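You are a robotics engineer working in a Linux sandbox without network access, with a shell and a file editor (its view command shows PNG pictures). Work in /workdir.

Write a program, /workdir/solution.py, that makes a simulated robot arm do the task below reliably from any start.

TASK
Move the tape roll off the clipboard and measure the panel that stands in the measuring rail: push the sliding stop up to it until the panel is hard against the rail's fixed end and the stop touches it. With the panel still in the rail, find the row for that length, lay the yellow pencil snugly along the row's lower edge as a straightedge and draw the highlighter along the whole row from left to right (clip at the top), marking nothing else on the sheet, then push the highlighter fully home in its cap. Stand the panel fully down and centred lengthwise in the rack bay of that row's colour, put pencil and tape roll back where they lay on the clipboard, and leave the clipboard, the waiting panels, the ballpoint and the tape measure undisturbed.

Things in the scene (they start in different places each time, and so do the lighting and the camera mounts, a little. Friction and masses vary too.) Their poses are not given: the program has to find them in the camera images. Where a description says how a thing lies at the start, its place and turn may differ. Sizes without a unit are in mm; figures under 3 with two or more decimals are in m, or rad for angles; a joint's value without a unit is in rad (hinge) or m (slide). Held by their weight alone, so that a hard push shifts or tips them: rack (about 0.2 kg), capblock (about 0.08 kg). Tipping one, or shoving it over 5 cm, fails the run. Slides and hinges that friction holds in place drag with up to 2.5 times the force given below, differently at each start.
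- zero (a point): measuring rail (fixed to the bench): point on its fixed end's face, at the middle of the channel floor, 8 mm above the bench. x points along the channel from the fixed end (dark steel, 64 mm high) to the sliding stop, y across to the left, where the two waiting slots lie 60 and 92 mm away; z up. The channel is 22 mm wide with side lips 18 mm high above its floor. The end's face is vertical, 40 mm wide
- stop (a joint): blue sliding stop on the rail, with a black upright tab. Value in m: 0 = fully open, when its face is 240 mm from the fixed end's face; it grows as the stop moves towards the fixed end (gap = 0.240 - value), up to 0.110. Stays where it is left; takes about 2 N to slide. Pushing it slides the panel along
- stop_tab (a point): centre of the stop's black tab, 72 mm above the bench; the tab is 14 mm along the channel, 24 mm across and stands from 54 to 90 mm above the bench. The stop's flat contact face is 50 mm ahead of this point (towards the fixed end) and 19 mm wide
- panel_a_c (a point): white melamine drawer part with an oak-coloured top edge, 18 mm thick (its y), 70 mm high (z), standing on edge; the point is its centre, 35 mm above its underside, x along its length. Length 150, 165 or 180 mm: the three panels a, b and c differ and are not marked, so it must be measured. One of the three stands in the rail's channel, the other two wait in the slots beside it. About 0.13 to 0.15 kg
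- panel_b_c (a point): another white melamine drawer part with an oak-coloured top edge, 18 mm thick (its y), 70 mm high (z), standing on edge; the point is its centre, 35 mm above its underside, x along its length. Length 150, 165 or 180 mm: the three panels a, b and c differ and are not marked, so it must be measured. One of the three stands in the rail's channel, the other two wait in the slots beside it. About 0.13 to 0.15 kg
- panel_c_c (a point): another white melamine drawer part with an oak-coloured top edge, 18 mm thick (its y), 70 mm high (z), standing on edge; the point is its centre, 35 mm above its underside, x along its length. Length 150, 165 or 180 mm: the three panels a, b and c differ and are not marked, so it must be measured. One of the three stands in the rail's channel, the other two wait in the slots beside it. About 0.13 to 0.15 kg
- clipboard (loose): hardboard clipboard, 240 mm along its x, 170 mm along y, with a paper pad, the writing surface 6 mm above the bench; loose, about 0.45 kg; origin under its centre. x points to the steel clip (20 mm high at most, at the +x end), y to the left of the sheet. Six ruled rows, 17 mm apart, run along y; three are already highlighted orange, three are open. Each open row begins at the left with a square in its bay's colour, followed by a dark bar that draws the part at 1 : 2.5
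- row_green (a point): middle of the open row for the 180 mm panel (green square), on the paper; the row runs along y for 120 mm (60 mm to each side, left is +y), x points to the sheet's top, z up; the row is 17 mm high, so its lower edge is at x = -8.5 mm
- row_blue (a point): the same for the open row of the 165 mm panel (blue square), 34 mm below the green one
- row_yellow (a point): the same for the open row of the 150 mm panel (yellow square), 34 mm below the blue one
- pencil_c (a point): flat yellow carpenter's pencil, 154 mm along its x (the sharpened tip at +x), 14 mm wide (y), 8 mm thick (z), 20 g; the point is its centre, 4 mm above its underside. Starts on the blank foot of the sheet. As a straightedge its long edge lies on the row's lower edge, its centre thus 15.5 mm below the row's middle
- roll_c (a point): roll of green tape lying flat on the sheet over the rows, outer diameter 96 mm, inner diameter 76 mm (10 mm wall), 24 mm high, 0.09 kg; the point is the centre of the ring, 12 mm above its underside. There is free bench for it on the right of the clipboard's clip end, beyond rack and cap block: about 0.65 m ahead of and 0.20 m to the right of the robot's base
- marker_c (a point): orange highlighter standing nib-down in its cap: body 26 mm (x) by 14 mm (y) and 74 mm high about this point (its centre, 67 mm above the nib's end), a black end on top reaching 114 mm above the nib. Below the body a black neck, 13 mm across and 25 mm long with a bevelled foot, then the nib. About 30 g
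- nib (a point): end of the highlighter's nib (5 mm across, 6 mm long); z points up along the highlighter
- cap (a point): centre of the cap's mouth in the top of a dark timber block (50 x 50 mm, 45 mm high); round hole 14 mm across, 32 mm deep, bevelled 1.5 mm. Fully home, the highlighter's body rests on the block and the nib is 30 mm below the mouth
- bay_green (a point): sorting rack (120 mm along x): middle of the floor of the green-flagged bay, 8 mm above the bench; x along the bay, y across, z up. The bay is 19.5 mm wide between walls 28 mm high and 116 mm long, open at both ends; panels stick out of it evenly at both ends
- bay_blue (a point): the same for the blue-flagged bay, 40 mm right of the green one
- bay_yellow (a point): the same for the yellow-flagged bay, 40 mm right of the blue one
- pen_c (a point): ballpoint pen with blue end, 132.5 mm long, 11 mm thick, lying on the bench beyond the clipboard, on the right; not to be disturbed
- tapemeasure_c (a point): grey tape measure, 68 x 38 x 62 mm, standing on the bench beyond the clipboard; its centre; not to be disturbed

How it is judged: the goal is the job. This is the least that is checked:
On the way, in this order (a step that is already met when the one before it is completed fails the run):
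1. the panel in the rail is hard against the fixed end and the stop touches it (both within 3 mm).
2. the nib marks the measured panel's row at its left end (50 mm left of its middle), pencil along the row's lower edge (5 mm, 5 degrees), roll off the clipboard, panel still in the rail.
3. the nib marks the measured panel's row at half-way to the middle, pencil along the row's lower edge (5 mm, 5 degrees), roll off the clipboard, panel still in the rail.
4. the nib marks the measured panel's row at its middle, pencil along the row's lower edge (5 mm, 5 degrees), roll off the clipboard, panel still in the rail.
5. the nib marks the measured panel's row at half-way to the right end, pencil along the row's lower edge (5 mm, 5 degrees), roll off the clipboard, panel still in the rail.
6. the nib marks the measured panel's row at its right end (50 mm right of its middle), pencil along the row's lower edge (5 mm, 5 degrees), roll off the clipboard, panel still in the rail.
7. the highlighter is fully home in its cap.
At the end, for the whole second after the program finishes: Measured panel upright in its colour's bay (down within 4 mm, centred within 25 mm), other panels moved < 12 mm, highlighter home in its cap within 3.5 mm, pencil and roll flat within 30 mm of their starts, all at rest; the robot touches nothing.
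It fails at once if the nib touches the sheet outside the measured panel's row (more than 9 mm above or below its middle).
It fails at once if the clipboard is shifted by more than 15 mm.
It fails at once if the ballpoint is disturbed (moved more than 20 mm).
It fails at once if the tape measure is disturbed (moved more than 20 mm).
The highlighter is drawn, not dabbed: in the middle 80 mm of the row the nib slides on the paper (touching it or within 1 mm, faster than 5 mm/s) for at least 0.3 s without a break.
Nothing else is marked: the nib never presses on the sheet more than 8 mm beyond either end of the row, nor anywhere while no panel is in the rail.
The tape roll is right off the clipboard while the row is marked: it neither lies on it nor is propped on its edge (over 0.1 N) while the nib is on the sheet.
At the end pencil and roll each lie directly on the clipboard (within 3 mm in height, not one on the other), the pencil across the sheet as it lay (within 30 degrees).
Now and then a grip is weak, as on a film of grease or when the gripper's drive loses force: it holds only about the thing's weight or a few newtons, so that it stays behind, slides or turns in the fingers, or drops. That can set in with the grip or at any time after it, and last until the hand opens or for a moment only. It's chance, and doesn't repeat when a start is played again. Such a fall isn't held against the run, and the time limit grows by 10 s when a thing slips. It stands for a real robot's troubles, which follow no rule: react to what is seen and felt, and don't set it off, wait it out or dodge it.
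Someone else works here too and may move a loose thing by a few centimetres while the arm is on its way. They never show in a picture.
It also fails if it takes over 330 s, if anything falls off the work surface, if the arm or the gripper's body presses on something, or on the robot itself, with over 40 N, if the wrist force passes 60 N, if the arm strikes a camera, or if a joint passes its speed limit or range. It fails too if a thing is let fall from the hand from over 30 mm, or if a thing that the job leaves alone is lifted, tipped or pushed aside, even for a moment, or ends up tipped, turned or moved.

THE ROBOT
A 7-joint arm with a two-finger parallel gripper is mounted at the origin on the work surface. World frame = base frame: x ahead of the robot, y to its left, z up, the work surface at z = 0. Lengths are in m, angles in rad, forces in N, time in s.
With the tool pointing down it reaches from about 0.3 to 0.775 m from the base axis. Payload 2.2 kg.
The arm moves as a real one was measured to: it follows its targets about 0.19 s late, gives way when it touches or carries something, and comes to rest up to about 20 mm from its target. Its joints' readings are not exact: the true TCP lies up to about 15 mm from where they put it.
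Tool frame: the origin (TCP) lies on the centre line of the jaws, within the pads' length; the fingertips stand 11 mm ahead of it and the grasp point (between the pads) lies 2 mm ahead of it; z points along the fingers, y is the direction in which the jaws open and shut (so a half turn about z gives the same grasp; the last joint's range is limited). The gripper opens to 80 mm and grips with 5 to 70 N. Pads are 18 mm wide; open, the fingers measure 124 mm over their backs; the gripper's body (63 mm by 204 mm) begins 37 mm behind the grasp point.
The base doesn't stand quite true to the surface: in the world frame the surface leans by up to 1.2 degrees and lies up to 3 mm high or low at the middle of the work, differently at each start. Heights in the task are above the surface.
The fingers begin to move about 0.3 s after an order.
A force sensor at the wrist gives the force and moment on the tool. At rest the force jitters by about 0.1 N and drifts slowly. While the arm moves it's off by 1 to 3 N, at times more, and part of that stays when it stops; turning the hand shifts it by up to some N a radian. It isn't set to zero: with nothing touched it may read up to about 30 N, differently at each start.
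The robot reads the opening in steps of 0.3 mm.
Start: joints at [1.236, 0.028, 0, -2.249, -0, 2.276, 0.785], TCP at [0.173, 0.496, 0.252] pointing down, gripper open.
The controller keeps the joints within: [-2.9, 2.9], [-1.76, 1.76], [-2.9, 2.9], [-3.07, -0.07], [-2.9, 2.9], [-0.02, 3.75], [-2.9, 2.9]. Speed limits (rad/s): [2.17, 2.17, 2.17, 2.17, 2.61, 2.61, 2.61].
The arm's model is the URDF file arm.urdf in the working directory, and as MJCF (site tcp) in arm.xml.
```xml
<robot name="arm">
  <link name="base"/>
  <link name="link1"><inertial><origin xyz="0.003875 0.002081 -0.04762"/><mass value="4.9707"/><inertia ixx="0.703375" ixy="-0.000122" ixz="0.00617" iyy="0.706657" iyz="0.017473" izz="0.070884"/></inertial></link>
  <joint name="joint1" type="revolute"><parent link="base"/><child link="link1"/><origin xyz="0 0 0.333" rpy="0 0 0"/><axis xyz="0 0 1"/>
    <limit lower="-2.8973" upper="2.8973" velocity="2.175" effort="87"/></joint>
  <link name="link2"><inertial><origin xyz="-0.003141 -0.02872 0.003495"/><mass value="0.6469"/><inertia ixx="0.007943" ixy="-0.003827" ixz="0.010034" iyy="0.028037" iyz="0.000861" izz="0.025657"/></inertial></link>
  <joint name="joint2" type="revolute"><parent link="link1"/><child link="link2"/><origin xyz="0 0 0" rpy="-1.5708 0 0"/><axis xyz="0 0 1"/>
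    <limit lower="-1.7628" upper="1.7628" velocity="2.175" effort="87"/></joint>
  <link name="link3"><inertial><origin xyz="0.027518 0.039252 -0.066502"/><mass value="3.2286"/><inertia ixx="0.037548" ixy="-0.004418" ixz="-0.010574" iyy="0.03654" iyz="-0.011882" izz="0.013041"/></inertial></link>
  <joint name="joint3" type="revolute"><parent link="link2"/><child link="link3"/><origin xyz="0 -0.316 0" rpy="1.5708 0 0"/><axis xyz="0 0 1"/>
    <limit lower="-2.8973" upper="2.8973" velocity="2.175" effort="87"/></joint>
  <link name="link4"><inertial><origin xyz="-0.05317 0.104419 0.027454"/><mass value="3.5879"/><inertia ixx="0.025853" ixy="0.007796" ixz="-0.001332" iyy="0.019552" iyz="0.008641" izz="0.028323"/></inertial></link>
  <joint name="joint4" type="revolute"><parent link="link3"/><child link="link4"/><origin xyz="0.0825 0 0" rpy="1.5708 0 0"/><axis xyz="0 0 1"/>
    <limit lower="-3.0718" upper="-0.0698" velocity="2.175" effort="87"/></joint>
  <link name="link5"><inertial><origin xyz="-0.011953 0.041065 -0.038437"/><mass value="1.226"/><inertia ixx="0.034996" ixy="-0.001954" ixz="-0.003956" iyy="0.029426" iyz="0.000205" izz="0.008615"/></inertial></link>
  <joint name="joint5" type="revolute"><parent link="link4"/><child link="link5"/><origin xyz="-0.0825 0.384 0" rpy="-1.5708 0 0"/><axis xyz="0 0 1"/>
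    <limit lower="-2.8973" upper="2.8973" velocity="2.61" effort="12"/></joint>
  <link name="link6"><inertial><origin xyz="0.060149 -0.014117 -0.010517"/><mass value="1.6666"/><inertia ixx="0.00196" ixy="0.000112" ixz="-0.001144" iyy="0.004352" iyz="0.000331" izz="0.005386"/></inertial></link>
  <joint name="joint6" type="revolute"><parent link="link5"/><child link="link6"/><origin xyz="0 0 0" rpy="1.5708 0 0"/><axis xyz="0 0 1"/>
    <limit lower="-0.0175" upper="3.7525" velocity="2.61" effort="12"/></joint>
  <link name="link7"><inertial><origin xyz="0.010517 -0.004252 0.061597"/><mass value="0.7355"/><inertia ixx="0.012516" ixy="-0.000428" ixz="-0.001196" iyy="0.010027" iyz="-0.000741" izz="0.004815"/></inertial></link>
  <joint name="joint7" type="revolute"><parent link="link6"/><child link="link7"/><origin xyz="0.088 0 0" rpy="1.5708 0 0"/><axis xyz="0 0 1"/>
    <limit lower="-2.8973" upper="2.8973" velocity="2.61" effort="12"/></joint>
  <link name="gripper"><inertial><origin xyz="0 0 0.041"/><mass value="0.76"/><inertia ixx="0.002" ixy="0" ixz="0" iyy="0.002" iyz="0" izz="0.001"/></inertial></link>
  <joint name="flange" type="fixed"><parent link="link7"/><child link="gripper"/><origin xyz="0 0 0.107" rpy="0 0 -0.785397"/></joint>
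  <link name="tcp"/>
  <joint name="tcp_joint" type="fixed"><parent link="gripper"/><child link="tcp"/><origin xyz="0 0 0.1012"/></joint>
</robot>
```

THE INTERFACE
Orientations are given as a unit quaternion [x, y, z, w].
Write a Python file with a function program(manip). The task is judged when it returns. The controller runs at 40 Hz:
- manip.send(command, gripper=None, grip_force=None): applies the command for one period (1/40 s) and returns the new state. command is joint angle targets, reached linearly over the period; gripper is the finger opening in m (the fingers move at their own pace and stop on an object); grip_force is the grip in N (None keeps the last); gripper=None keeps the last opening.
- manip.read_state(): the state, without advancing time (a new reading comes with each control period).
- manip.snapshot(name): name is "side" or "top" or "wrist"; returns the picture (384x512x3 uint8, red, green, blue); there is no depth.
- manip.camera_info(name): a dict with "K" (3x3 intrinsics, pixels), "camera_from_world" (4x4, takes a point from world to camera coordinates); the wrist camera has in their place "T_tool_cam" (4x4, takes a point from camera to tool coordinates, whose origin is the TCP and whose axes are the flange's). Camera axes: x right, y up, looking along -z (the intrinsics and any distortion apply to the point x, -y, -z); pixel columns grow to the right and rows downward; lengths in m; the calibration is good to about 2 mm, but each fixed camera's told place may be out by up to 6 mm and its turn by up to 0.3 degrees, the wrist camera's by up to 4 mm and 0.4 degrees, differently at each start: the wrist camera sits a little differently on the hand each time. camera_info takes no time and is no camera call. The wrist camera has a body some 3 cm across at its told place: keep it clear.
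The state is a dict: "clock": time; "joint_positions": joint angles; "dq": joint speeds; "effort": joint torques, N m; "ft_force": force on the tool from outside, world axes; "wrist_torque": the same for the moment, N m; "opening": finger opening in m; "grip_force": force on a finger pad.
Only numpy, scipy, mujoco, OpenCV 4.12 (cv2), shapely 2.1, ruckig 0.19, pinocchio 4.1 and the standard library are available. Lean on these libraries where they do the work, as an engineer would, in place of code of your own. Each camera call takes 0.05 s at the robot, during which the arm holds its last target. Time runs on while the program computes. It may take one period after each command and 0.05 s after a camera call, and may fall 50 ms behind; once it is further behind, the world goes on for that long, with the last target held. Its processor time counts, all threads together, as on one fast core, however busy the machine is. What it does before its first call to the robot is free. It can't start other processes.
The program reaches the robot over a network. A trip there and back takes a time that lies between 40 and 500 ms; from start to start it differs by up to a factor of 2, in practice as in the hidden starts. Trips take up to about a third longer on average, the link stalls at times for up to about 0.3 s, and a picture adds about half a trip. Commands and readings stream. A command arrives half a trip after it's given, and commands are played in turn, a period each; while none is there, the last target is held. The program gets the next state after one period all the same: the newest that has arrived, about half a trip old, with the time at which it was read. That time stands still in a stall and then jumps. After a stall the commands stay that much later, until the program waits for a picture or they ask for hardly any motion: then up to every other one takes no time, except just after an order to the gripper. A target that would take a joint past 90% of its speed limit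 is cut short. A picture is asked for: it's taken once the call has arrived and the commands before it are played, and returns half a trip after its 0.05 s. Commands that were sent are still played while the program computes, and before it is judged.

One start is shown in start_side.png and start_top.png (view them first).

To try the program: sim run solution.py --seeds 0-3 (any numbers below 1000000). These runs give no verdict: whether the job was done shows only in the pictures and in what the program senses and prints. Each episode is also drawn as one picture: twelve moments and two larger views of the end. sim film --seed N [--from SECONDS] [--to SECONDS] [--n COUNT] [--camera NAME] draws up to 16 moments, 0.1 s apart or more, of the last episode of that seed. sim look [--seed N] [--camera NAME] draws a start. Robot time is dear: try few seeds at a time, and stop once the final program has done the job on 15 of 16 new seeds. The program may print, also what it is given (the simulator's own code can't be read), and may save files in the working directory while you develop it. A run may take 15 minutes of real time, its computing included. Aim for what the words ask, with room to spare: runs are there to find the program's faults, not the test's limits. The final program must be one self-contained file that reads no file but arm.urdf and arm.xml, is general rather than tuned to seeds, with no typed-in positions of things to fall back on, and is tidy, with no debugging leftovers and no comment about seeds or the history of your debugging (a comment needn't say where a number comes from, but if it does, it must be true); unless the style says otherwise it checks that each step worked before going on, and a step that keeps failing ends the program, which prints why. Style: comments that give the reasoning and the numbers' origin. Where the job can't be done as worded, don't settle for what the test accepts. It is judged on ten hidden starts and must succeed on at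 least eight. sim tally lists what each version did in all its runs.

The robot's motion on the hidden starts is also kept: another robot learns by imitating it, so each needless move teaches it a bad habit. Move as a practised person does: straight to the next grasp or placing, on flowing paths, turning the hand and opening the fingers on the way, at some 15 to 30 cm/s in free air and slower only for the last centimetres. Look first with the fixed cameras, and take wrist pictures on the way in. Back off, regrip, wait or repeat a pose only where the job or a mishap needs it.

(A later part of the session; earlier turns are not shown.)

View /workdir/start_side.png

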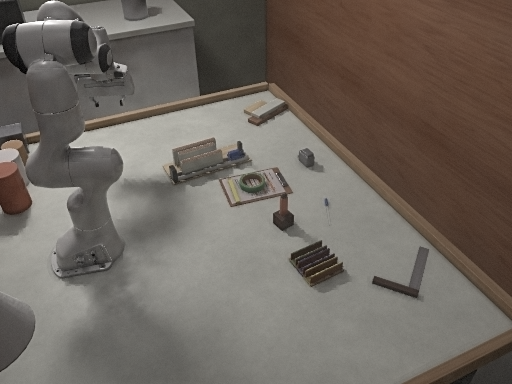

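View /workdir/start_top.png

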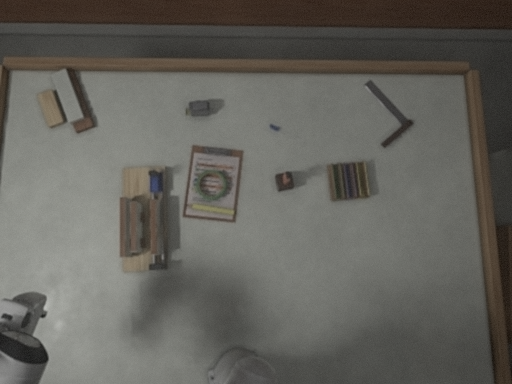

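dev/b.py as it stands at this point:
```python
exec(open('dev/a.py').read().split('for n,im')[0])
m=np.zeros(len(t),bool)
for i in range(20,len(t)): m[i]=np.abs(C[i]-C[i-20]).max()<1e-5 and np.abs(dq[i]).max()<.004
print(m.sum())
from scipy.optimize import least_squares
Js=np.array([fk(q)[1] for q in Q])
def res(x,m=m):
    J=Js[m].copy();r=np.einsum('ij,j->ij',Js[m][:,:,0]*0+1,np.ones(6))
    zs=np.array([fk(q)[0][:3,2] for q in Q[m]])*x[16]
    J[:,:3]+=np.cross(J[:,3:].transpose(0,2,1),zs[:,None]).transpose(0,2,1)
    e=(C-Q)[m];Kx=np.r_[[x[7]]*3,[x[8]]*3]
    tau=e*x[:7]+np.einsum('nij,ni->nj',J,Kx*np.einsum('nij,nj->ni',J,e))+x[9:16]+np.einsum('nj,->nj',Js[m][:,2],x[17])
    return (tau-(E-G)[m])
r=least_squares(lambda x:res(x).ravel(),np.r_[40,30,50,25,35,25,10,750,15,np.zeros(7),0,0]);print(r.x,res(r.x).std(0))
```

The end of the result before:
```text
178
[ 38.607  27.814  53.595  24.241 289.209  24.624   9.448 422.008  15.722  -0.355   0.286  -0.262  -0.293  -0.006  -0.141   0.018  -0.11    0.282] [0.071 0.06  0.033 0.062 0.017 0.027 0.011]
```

```bash
cd /workdir; cat > dev/b.py <<'E'
exec(open('dev/a.py').read().split('for n,im')[0])
from scipy.interpolate import UnivariateSpline
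from scipy.signal import savgol_filter
u=np.r_[True,np.diff(t)>0];t,Q,dq,E,G,C=[a[u] for a in (t,Q,dq,E,G,C)]
tt=np.arange(t[0],t[-1],1/120);V=np.array([np.interp(tt,t,dq[:,j]) for j in range(7)]).T
A=savgol_filter(V,15,2,deriv=1,delta=1/120,axis=0);A=np.array([np.interp(t,tt,A[:,j]) for j in range(7)]).T
def inv(q,v,a):
    D.qpos[:]=q;D.qvel[:]=v;D.qacc[:]=a;M.opt.disableflags=1;mujoco.mj_inverse(M,D);return D.qfrc_inverse.copy()
R=E-np.array([inv(*x) for x in zip(Q,dq,A)])
ims=[]
for j in range(7):
    im=np.full((450,480,3),255,np.uint8);lo,hi=np.percentile(R[:,j],[.5,99.5]);lo-=.2;hi+=.2
    for y in np.arange(np.ceil(lo*4)/4,hi,.25):
        Y=int(450-(y-lo)/(hi-lo)*450);cv2.line(im,(0,Y),(480,Y),(220,)*3);cv2.putText(im,'%.2f'%y,(0,Y),0,.4,(0,0,0))
    for v in (-1,-.3,-.1,-.03,-.01,0,.01,.03,.1,.3,1):
        X=int(240+np.arcsinh(v/.01)*42);cv2.line(im,(X,0),(X,450),(220,)*3);cv2.putText(im,'%g'%v,(X-10,445),0,.35,(0,0,0))
    for v,r,x in zip(dq[:,j],R[:,j],t):cv2.circle(im,(int(240+np.arcsinh(v/.01)*42),int(450-(r-lo)/(hi-lo)*450)),1,(int(x*5),0,255-int(x*5)),-1)
    ims.append(im)
ims.append(ims[0]*0)
cv2.imwrite('dev/v.png',np.vstack([np.hstack(ims[:4]),np.hstack(ims[4:])]))
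E
python3 dev/b.py
```

View /workdir/dev/v.png

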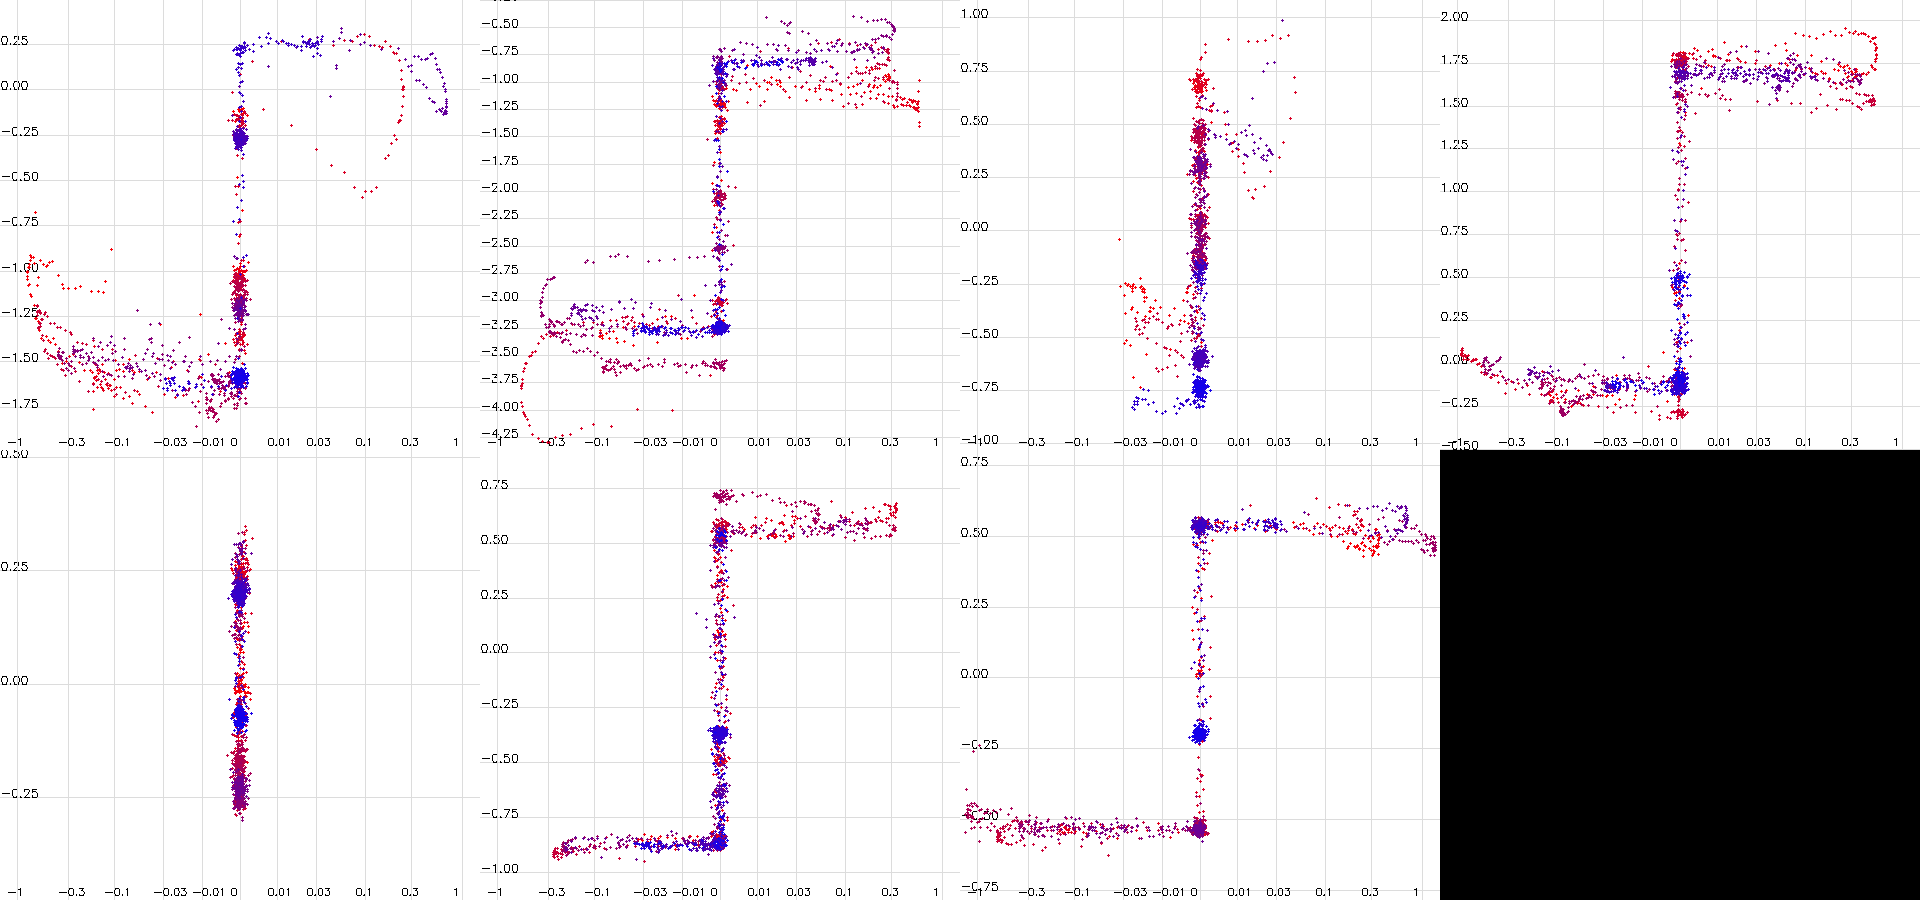

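```bash
cd /workdir; python3 -c "
import pickle,cv2,numpy as np
log,pics,ci=pickle.load(open('dev/ex0.pkl','rb'))
ims=[p[1][...,::-1] for p in pics]
z=lambda im,f:cv2.resize(im,None,fx=f,fy=f,interpolation=cv2.INTER_CUBIC)
cv2.imwrite('dev/v.png',np.vstack([np.hstack([z(ims[4][90:330,140:340],4),z(ims[9][80:320,180:380],4)]),np.hstack([z(ims[11][40:280,30:330],4),z(ims[3][140:380,180:280],4)])]))
cv2.imwrite('dev/v2.png',np.vstack([z(ims[k][310:,:],3.8) for k in (2,4,5,6,7,8)]))
"
```

View /workdir/dev/v.png

View /workdir/dev/v2.png

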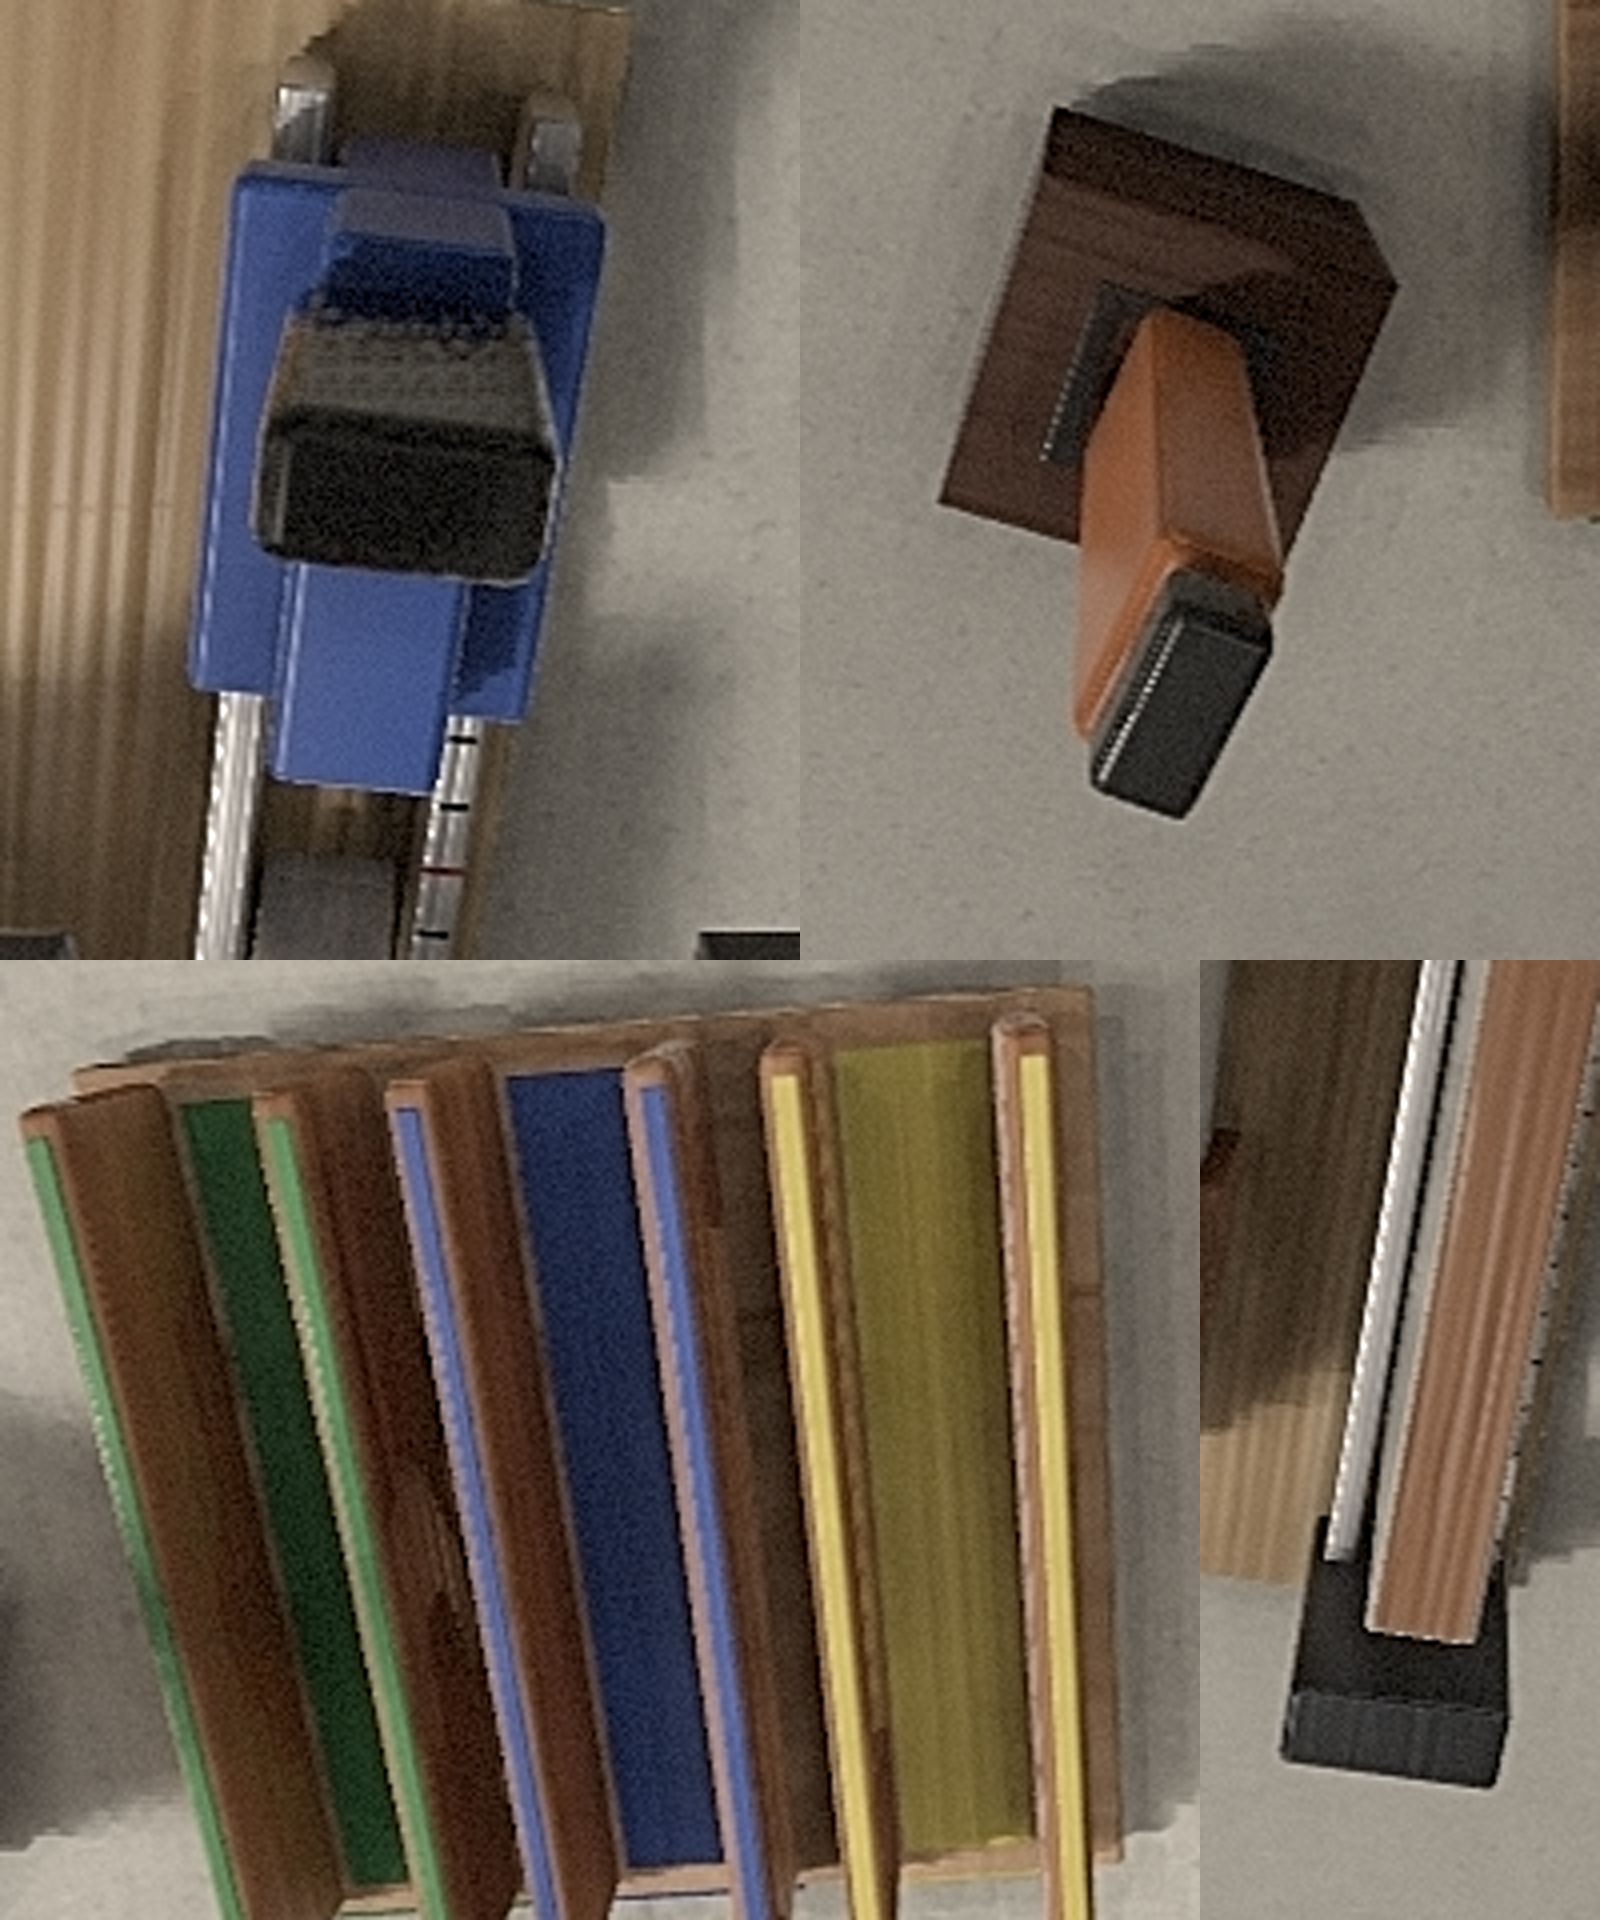

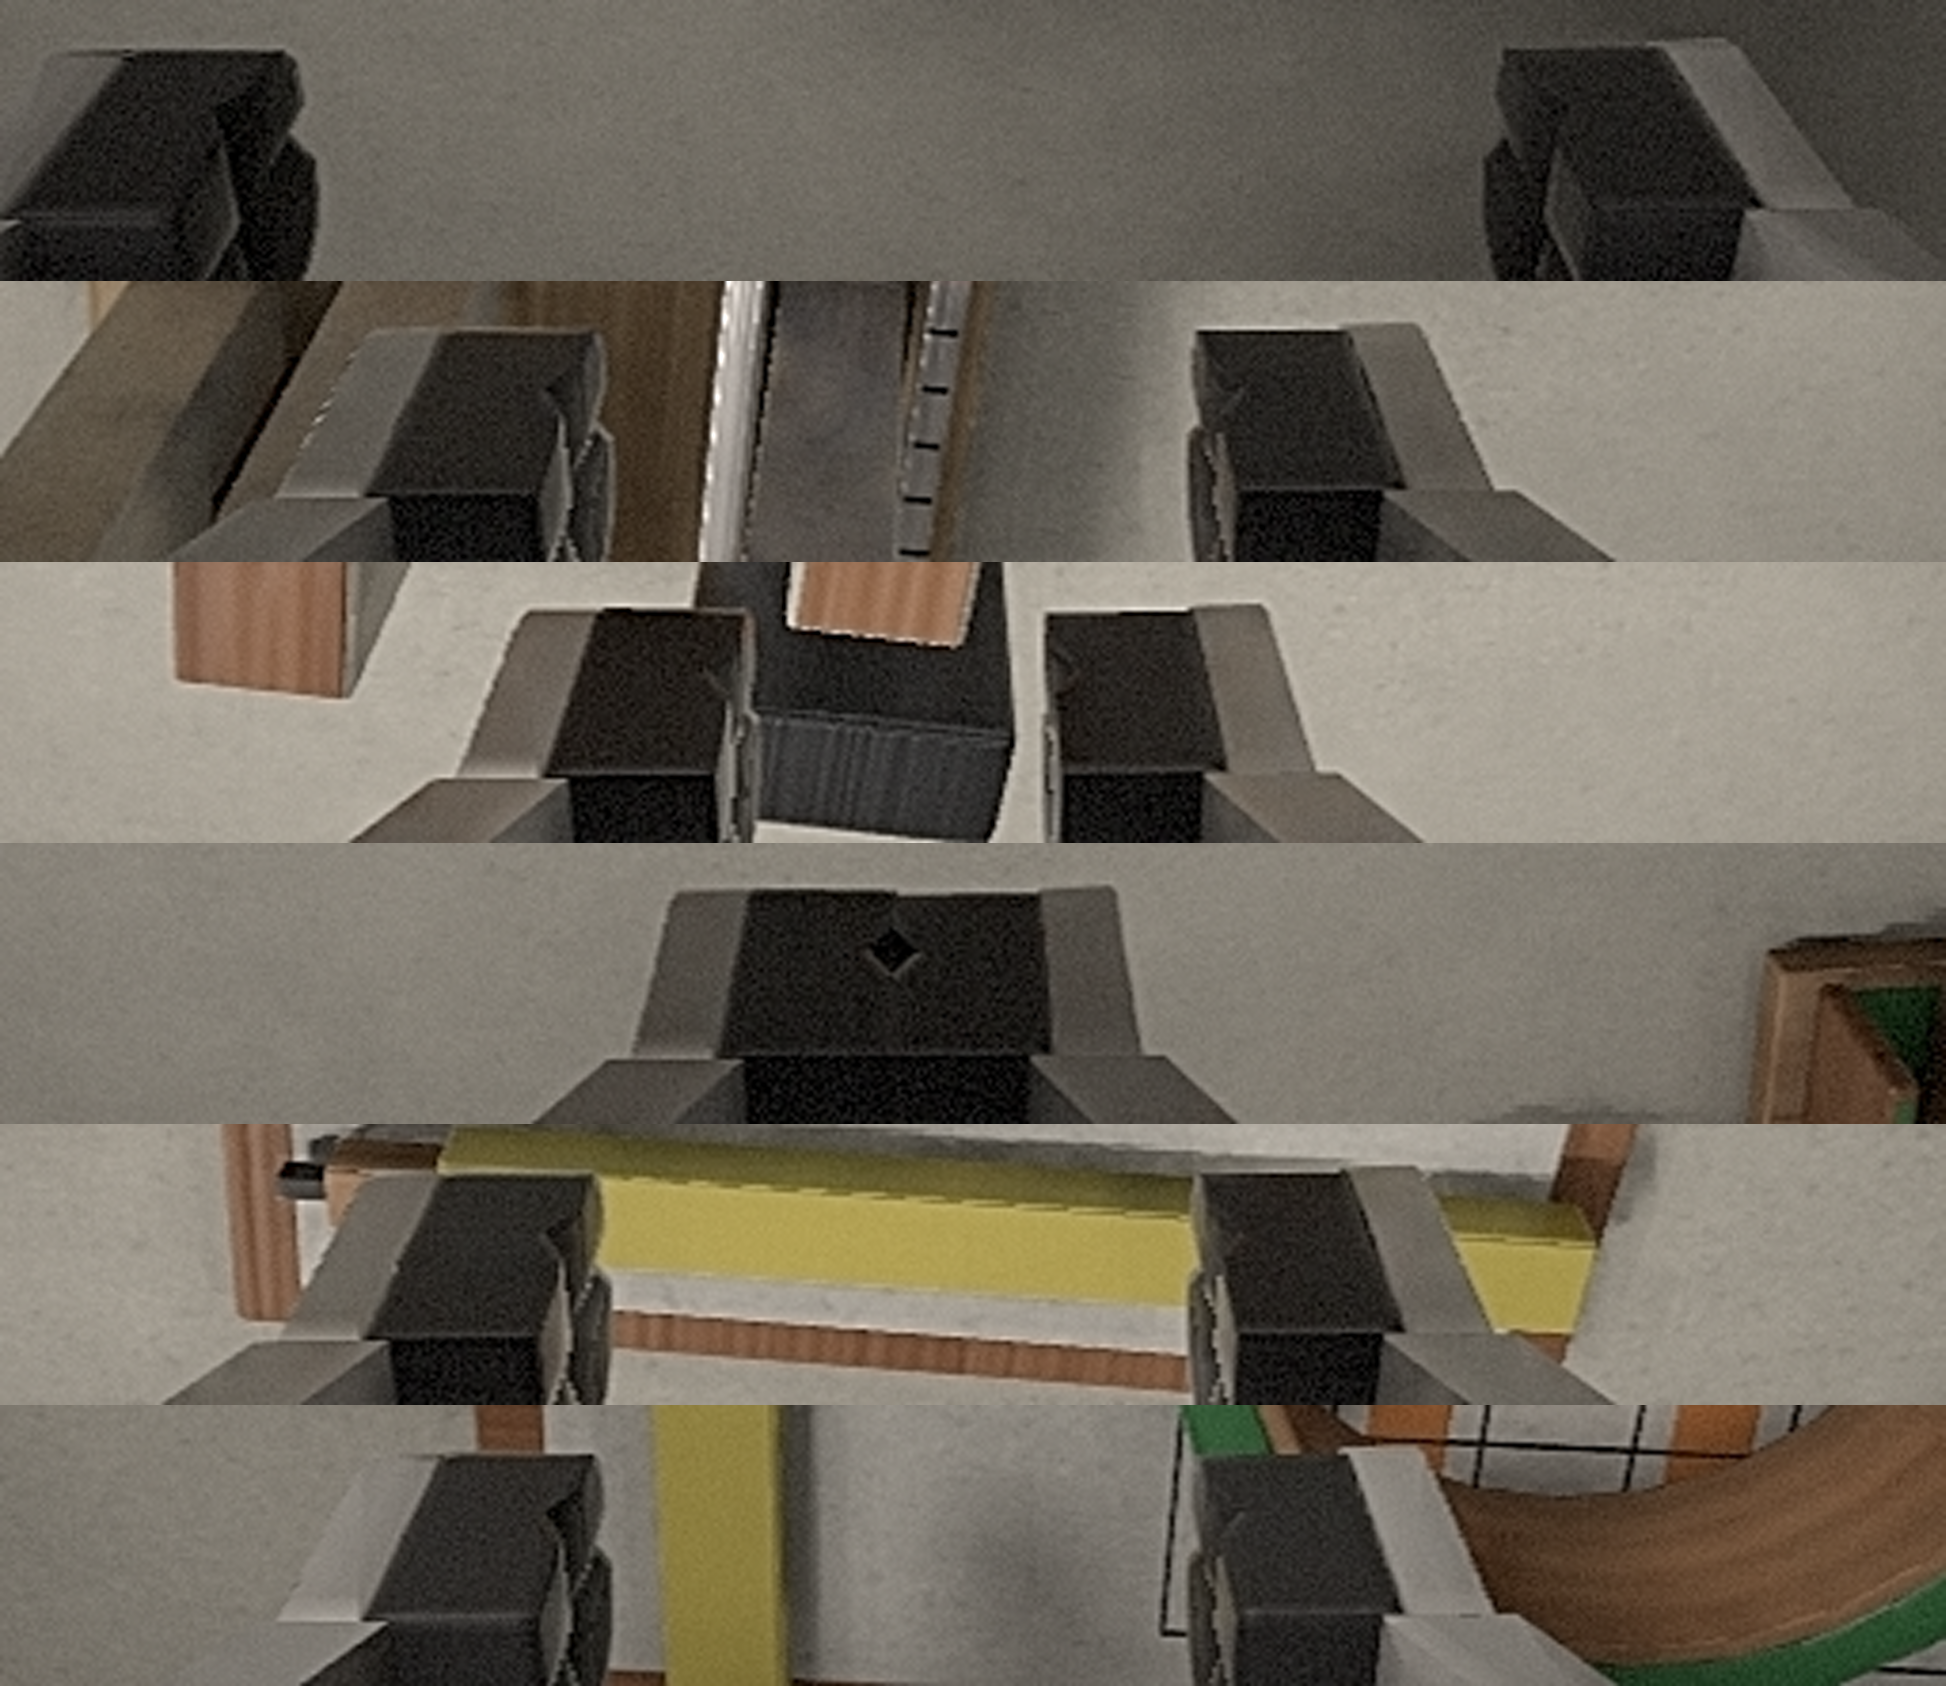

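```bash
cd /workdir; cat > probe.py <<'E'
import numpy as np, pickle, time
def program(manip):
    d={}
    for n in ['side','top','wrist']:
        d[n+'_i']=manip.camera_info(n); d[n]=manip.snapshot(n)
    d['s']=manip.read_state()
    pickle.dump(d,open('dev/new.pkl','wb'))
    print(d['s']['clock'],d['s']['effort'].round(2),d['s']['joint_positions'].round(4),d['s']['opening'],d['wrist_i']['T_tool_cam'][:3,3].round(4),d['wrist_i']['K'][:2].round(1).tolist())
E
for s in $(seq 0 23); do sim run probe.py --seeds $s | grep '^    ' | tr -d '\n' | tr -s ' '; echo; mv dev/new.pkl dev/start_$s.pkl; done
python3 -c "
import pickle,cv2,numpy as np
ds=[pickle.load(open(f'dev/start_{s}.pkl','rb')) for s in range(24)]
cv2.imwrite('dev/v.png',np.vstack([np.hstack([d['wrist'][250:,:,::-1] for d in ds[i*3:i*3+3]]) for i in range(8)]))"
```

View /workdir/dev/v.png

```text
 0.8333 [-1.100e-01 -3.055e+01 -6.000e-02 2.135e+01 4.700e-01 2.420e+00 3.000e-02] [ 1.2359e+00 3.4600e-02 1.0000e-04 -2.2484e+00 -0.0000e+00 2.2763e+00 7.8540e-01] 0.08059999999999999 [ 0.0735 0.005 -0.081 ] [[429.5, 0.0, 251.9], [0.0, 429.5, 187.4]]
 0.5917 [-4.600e-01 -3.020e+01 -4.300e-01 2.152e+01 5.100e-01 2.460e+00 2.000e-02] [ 1.2359e+00 3.4600e-02 1.0000e-04 -2.2483e+00 0.0000e+00 2.2764e+00 7.8540e-01] 0.08059999999999999 [ 0.0735 0.005 -0.081 ] [[429.5, 0.0, 251.9], [0.0, 429.5, 187.4]]
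 0.7333 [-2.000e-02 -3.067e+01 2.000e-02 2.130e+01 4.800e-01 2.420e+00 3.000e-02] [ 1.2359e+00 3.4600e-02 1.0000e-04 -2.2484e+00 0.0000e+00 2.2764e+00 7.8540e-01] 0.08059999999999999 [ 0.0735 0.005 -0.081 ] [[429.5, 0.0, 251.9], [0.0, 429.5, 187.4]]
 0.7167 [ 5.200e-01 -3.060e+01 5.100e-01 2.132e+01 4.900e-01 2.440e+00 1.000e-02] [ 1.2359e+00 3.4600e-02 1.0000e-04 -2.2484e+00 -0.0000e+00 2.2763e+00 7.8540e-01] 0.08059999999999999 [ 0.0735 0.005 -0.081 ] [[429.5, 0.0, 251.9], [0.0, 429.5, 187.4]]
 0.7667 [-3.200e-01 -3.019e+01 -2.500e-01 2.152e+01 4.700e-01 2.460e+00 2.000e-02] [ 1.2359e+00 3.4600e-02 1.0000e-04 -2.2483e+00 0.0000e+00 2.2764e+00 7.8540e-01] 0.08059999999999999 [ 0.0735 0.005 -0.081 ] [[429.5, 0.0, 251.9], [0.0, 429.5, 187.4]]
 1.0917 [-1.400e-01 -3.070e+01 -1.200e-01 2.127e+01 4.700e-01 2.440e+00 1.000e-02] [ 1.2359e+00 3.4600e-02 1.0000e-04 -2.2484e+00 -0.0000e+00 2.2763e+00 7.8540e-01] 0.08059999999999999 [ 0.0735 0.005 -0.081 ] [[429.5, 0.0, 251.9], [0.0, 429.5, 187.4]]
 0.75 [ -0.47 -30.31 -0.38 21.49 0.49 2.44 0. ] [ 1.2359e+00 3.4600e-02 1.0000e-04 -2.2484e+00 0.0000e+00 2.2764e+00 7.8540e-01] 0.08059999999999999 [ 0.0735 0.005 -0.081 ] [[429.5, 0.0, 251.9], [0.0, 429.5, 187.4]]
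 0.925 [ 0.11 -30.74 0.16 21.26 0.46 2.42 0.04] [ 1.2359e+00 3.4600e-02 1.0000e-04 -2.2484e+00 -0.0000e+00 2.2764e+00 7.8540e-01] 0.08059999999999999 [ 0.0735 0.005 -0.081 ] [[429.5, 0.0, 251.9], [0.0, 429.5, 187.4]]
 1.0 [ -0.18 -30.29 -0.15 21.49 0.49 2.47 0.04] [ 1.2359e+00 3.4600e-02 1.0000e-04 -2.2484e+00 -0.0000e+00 2.2764e+00 7.8540e-01] 0.08059999999999999 [ 0.0735 0.005 -0.081 ] [[429.5, 0.0, 251.9], [0.0, 429.5, 187.4]]
 0.5583 [-3.500e-01 -3.010e+01 -2.900e-01 2.156e+01 4.900e-01 2.480e+00 1.000e-02] [ 1.2359e+00 3.4600e-02 1.0000e-04 -2.2484e+00 -0.0000e+00 2.2764e+00 7.8540e-01] 0.08059999999999999 [ 0.0735 0.005 -0.081 ] [[429.5, 0.0, 251.9], [0.0, 429.5, 187.4]]
 0.675 [-4.400e-01 -3.038e+01 -4.000e-01 2.141e+01 4.600e-01 2.450e+00 2.000e-02] [ 1.2359e+00 3.4600e-02 1.0000e-04 -2.2483e+00 0.0000e+00 2.2764e+00 7.8540e-01] 0.08059999999999999 [ 0.0735 0.005 -0.081 ] [[429.5, 0.0, 251.9], [0.0, 429.5, 187.4]]
 0.5833 [ 2.900e-01 -3.027e+01 2.900e-01 2.149e+01 4.800e-01 2.440e+00 3.000e-02] [ 1.2359e+00 3.4600e-02 1.0000e-04 -2.2484e+00 0.0000e+00 2.2764e+00 7.8540e-01] 0.08059999999999999 [ 0.0735 0.005 -0.081 ] [[429.5, 0.0, 251.9], [0.0, 429.5, 187.4]]
 0.65 [ 4.300e-01 -3.025e+01 4.700e-01 2.151e+01 4.900e-01 2.450e+00 2.000e-02] [ 1.2359e+00 3.4600e-02 1.0000e-04 -2.2484e+00 -0.0000e+00 2.2764e+00 7.8540e-01] 0.08059999999999999 [ 0.0735 0.005 -0.081 ] [[429.5, 0.0, 251.9], [0.0, 429.5, 187.4]]
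 0.875 [-3.700e-01 -3.036e+01 -3.500e-01 2.144e+01 4.800e-01 2.430e+00 1.000e-02] [ 1.2359e+00 3.4600e-02 1.0000e-04 -2.2484e+00 -0.0000e+00 2.2764e+00 7.8540e-01] 0.08059999999999999 [ 0.0735 0.005 -0.081 ] [[429.5, 0.0, 251.9], [0.0, 429.5, 187.4]]
 0.65 [ 3.300e-01 -3.026e+01 3.300e-01 2.150e+01 4.700e-01 2.440e+00 3.000e-02] [ 1.2359e+00 3.4600e-02 1.0000e-04 -2.2484e+00 0.0000e+00 2.2764e+00 7.8540e-01] 0.08059999999999999 [ 0.0735 0.005 -0.081 ] [[429.5, 0.0, 251.9], [0.0, 429.5, 187.4]]
 0.7917 [-3.000e-02 -3.069e+01 2.000e-02 2.127e+01 4.600e-01 2.430e+00 1.000e-02] [ 1.2359e+00 3.4600e-02 1.0000e-04 -2.2484e+00 -0.0000e+00 2.2763e+00 7.8540e-01] 0.08059999999999999 [ 0.0735 0.005 -0.081 ] [[429.5, 0.0, 251.9], [0.0, 429.5, 187.4]]
 0.8167 [-2.000e-02 -3.018e+01 -0.000e+00 2.155e+01 5.000e-01 2.460e+00 2.000e-02] [ 1.2359e+00 3.4600e-02 1.0000e-04 -2.2484e+00 0.0000e+00 2.2764e+00 7.8540e-01] 0.08059999999999999 [ 0.0735 0.005 -0.081 ] [[429.5, 0.0, 251.9], [0.0, 429.5, 187.4]]
 0.6083 [-0.000e+00 -3.069e+01 2.000e-02 2.127e+01 4.800e-01 2.400e+00 2.000e-02] [ 1.2359e+00 3.4600e-02 1.0000e-04 -2.2484e+00 0.0000e+00 2.2764e+00 7.8540e-01] 0.08059999999999999 [ 0.0735 0.005 -0.081 ] [[429.5, 0.0, 251.9], [0.0, 429.5, 187.4]]
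 0.825 [ 4.200e-01 -3.053e+01 4.600e-01 2.137e+01 4.500e-01 2.430e+00 1.000e-02] [ 1.2359e+00 3.4600e-02 1.0000e-04 -2.2484e+00 -0.0000e+00 2.2764e+00 7.8540e-01] 0.08059999999999999 [ 0.0735 0.005 -0.081 ] [[429.5, 0.0, 251.9], [0.0, 429.5, 187.4]]
 0.7167 [ 2.300e-01 -3.062e+01 2.800e-01 2.127e+01 4.700e-01 2.450e+00 1.000e-02] [ 1.2359e+00 3.4600e-02 1.0000e-04 -2.2484e+00 0.0000e+00 2.2764e+00 7.8540e-01] 0.08059999999999999 [ 0.0735 0.005 -0.081 ] [[429.5, 0.0, 251.9], [0.0, 429.5, 187.4]]
 0.7833 [ 4.300e-01 -3.016e+01 4.500e-01 2.152e+01 4.800e-01 2.460e+00 3.000e-02] [ 1.2359e+00 3.4600e-02 1.0000e-04 -2.2484e+00 0.0000e+00 2.2764e+00 7.8540e-01] 0.08059999999999999 [ 0.0735 0.005 -0.081 ] [[429.5, 0.0, 251.9], [0.0, 429.5, 187.4]]
 0.575 [ -0.43 -30.03 -0.39 21.6 0.47 2.48 -0. ] [ 1.2359e+00 3.4700e-02 1.0000e-04 -2.2484e+00 0.0000e+00 2.2764e+00 7.8540e-01] 0.08059999999999999 [ 0.0735 0.005 -0.081 ] [[429.5, 0.0, 251.9], [0.0, 429.5, 187.4]]
 0.5917 [-1.700e-01 -3.018e+01 -1.500e-01 2.151e+01 4.800e-01 2.460e+00 3.000e-02] [ 1.2359e+00 3.4600e-02 1.0000e-04 -2.2484e+00 0.0000e+00 2.2764e+00 7.8540e-01] 0.08059999999999999 [ 0.0735 0.005 -0.081 ] [[429.5, 0.0, 251.9], [0.0, 429.5, 187.4]]
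 0.6167 [ 2.900e-01 -3.018e+01 3.300e-01 2.155e+01 4.800e-01 2.450e+00 2.000e-02] [ 1.2359e+00 3.4600e-02 1.0000e-04 -2.2484e+00 -0.0000e+00 2.2764e+00 7.8540e-01] 0.08059999999999999 [ 0.0735 0.005 -0.081 ] [[429.5, 0.0, 251.9], [0.0, 429.5, 187.4]]
```

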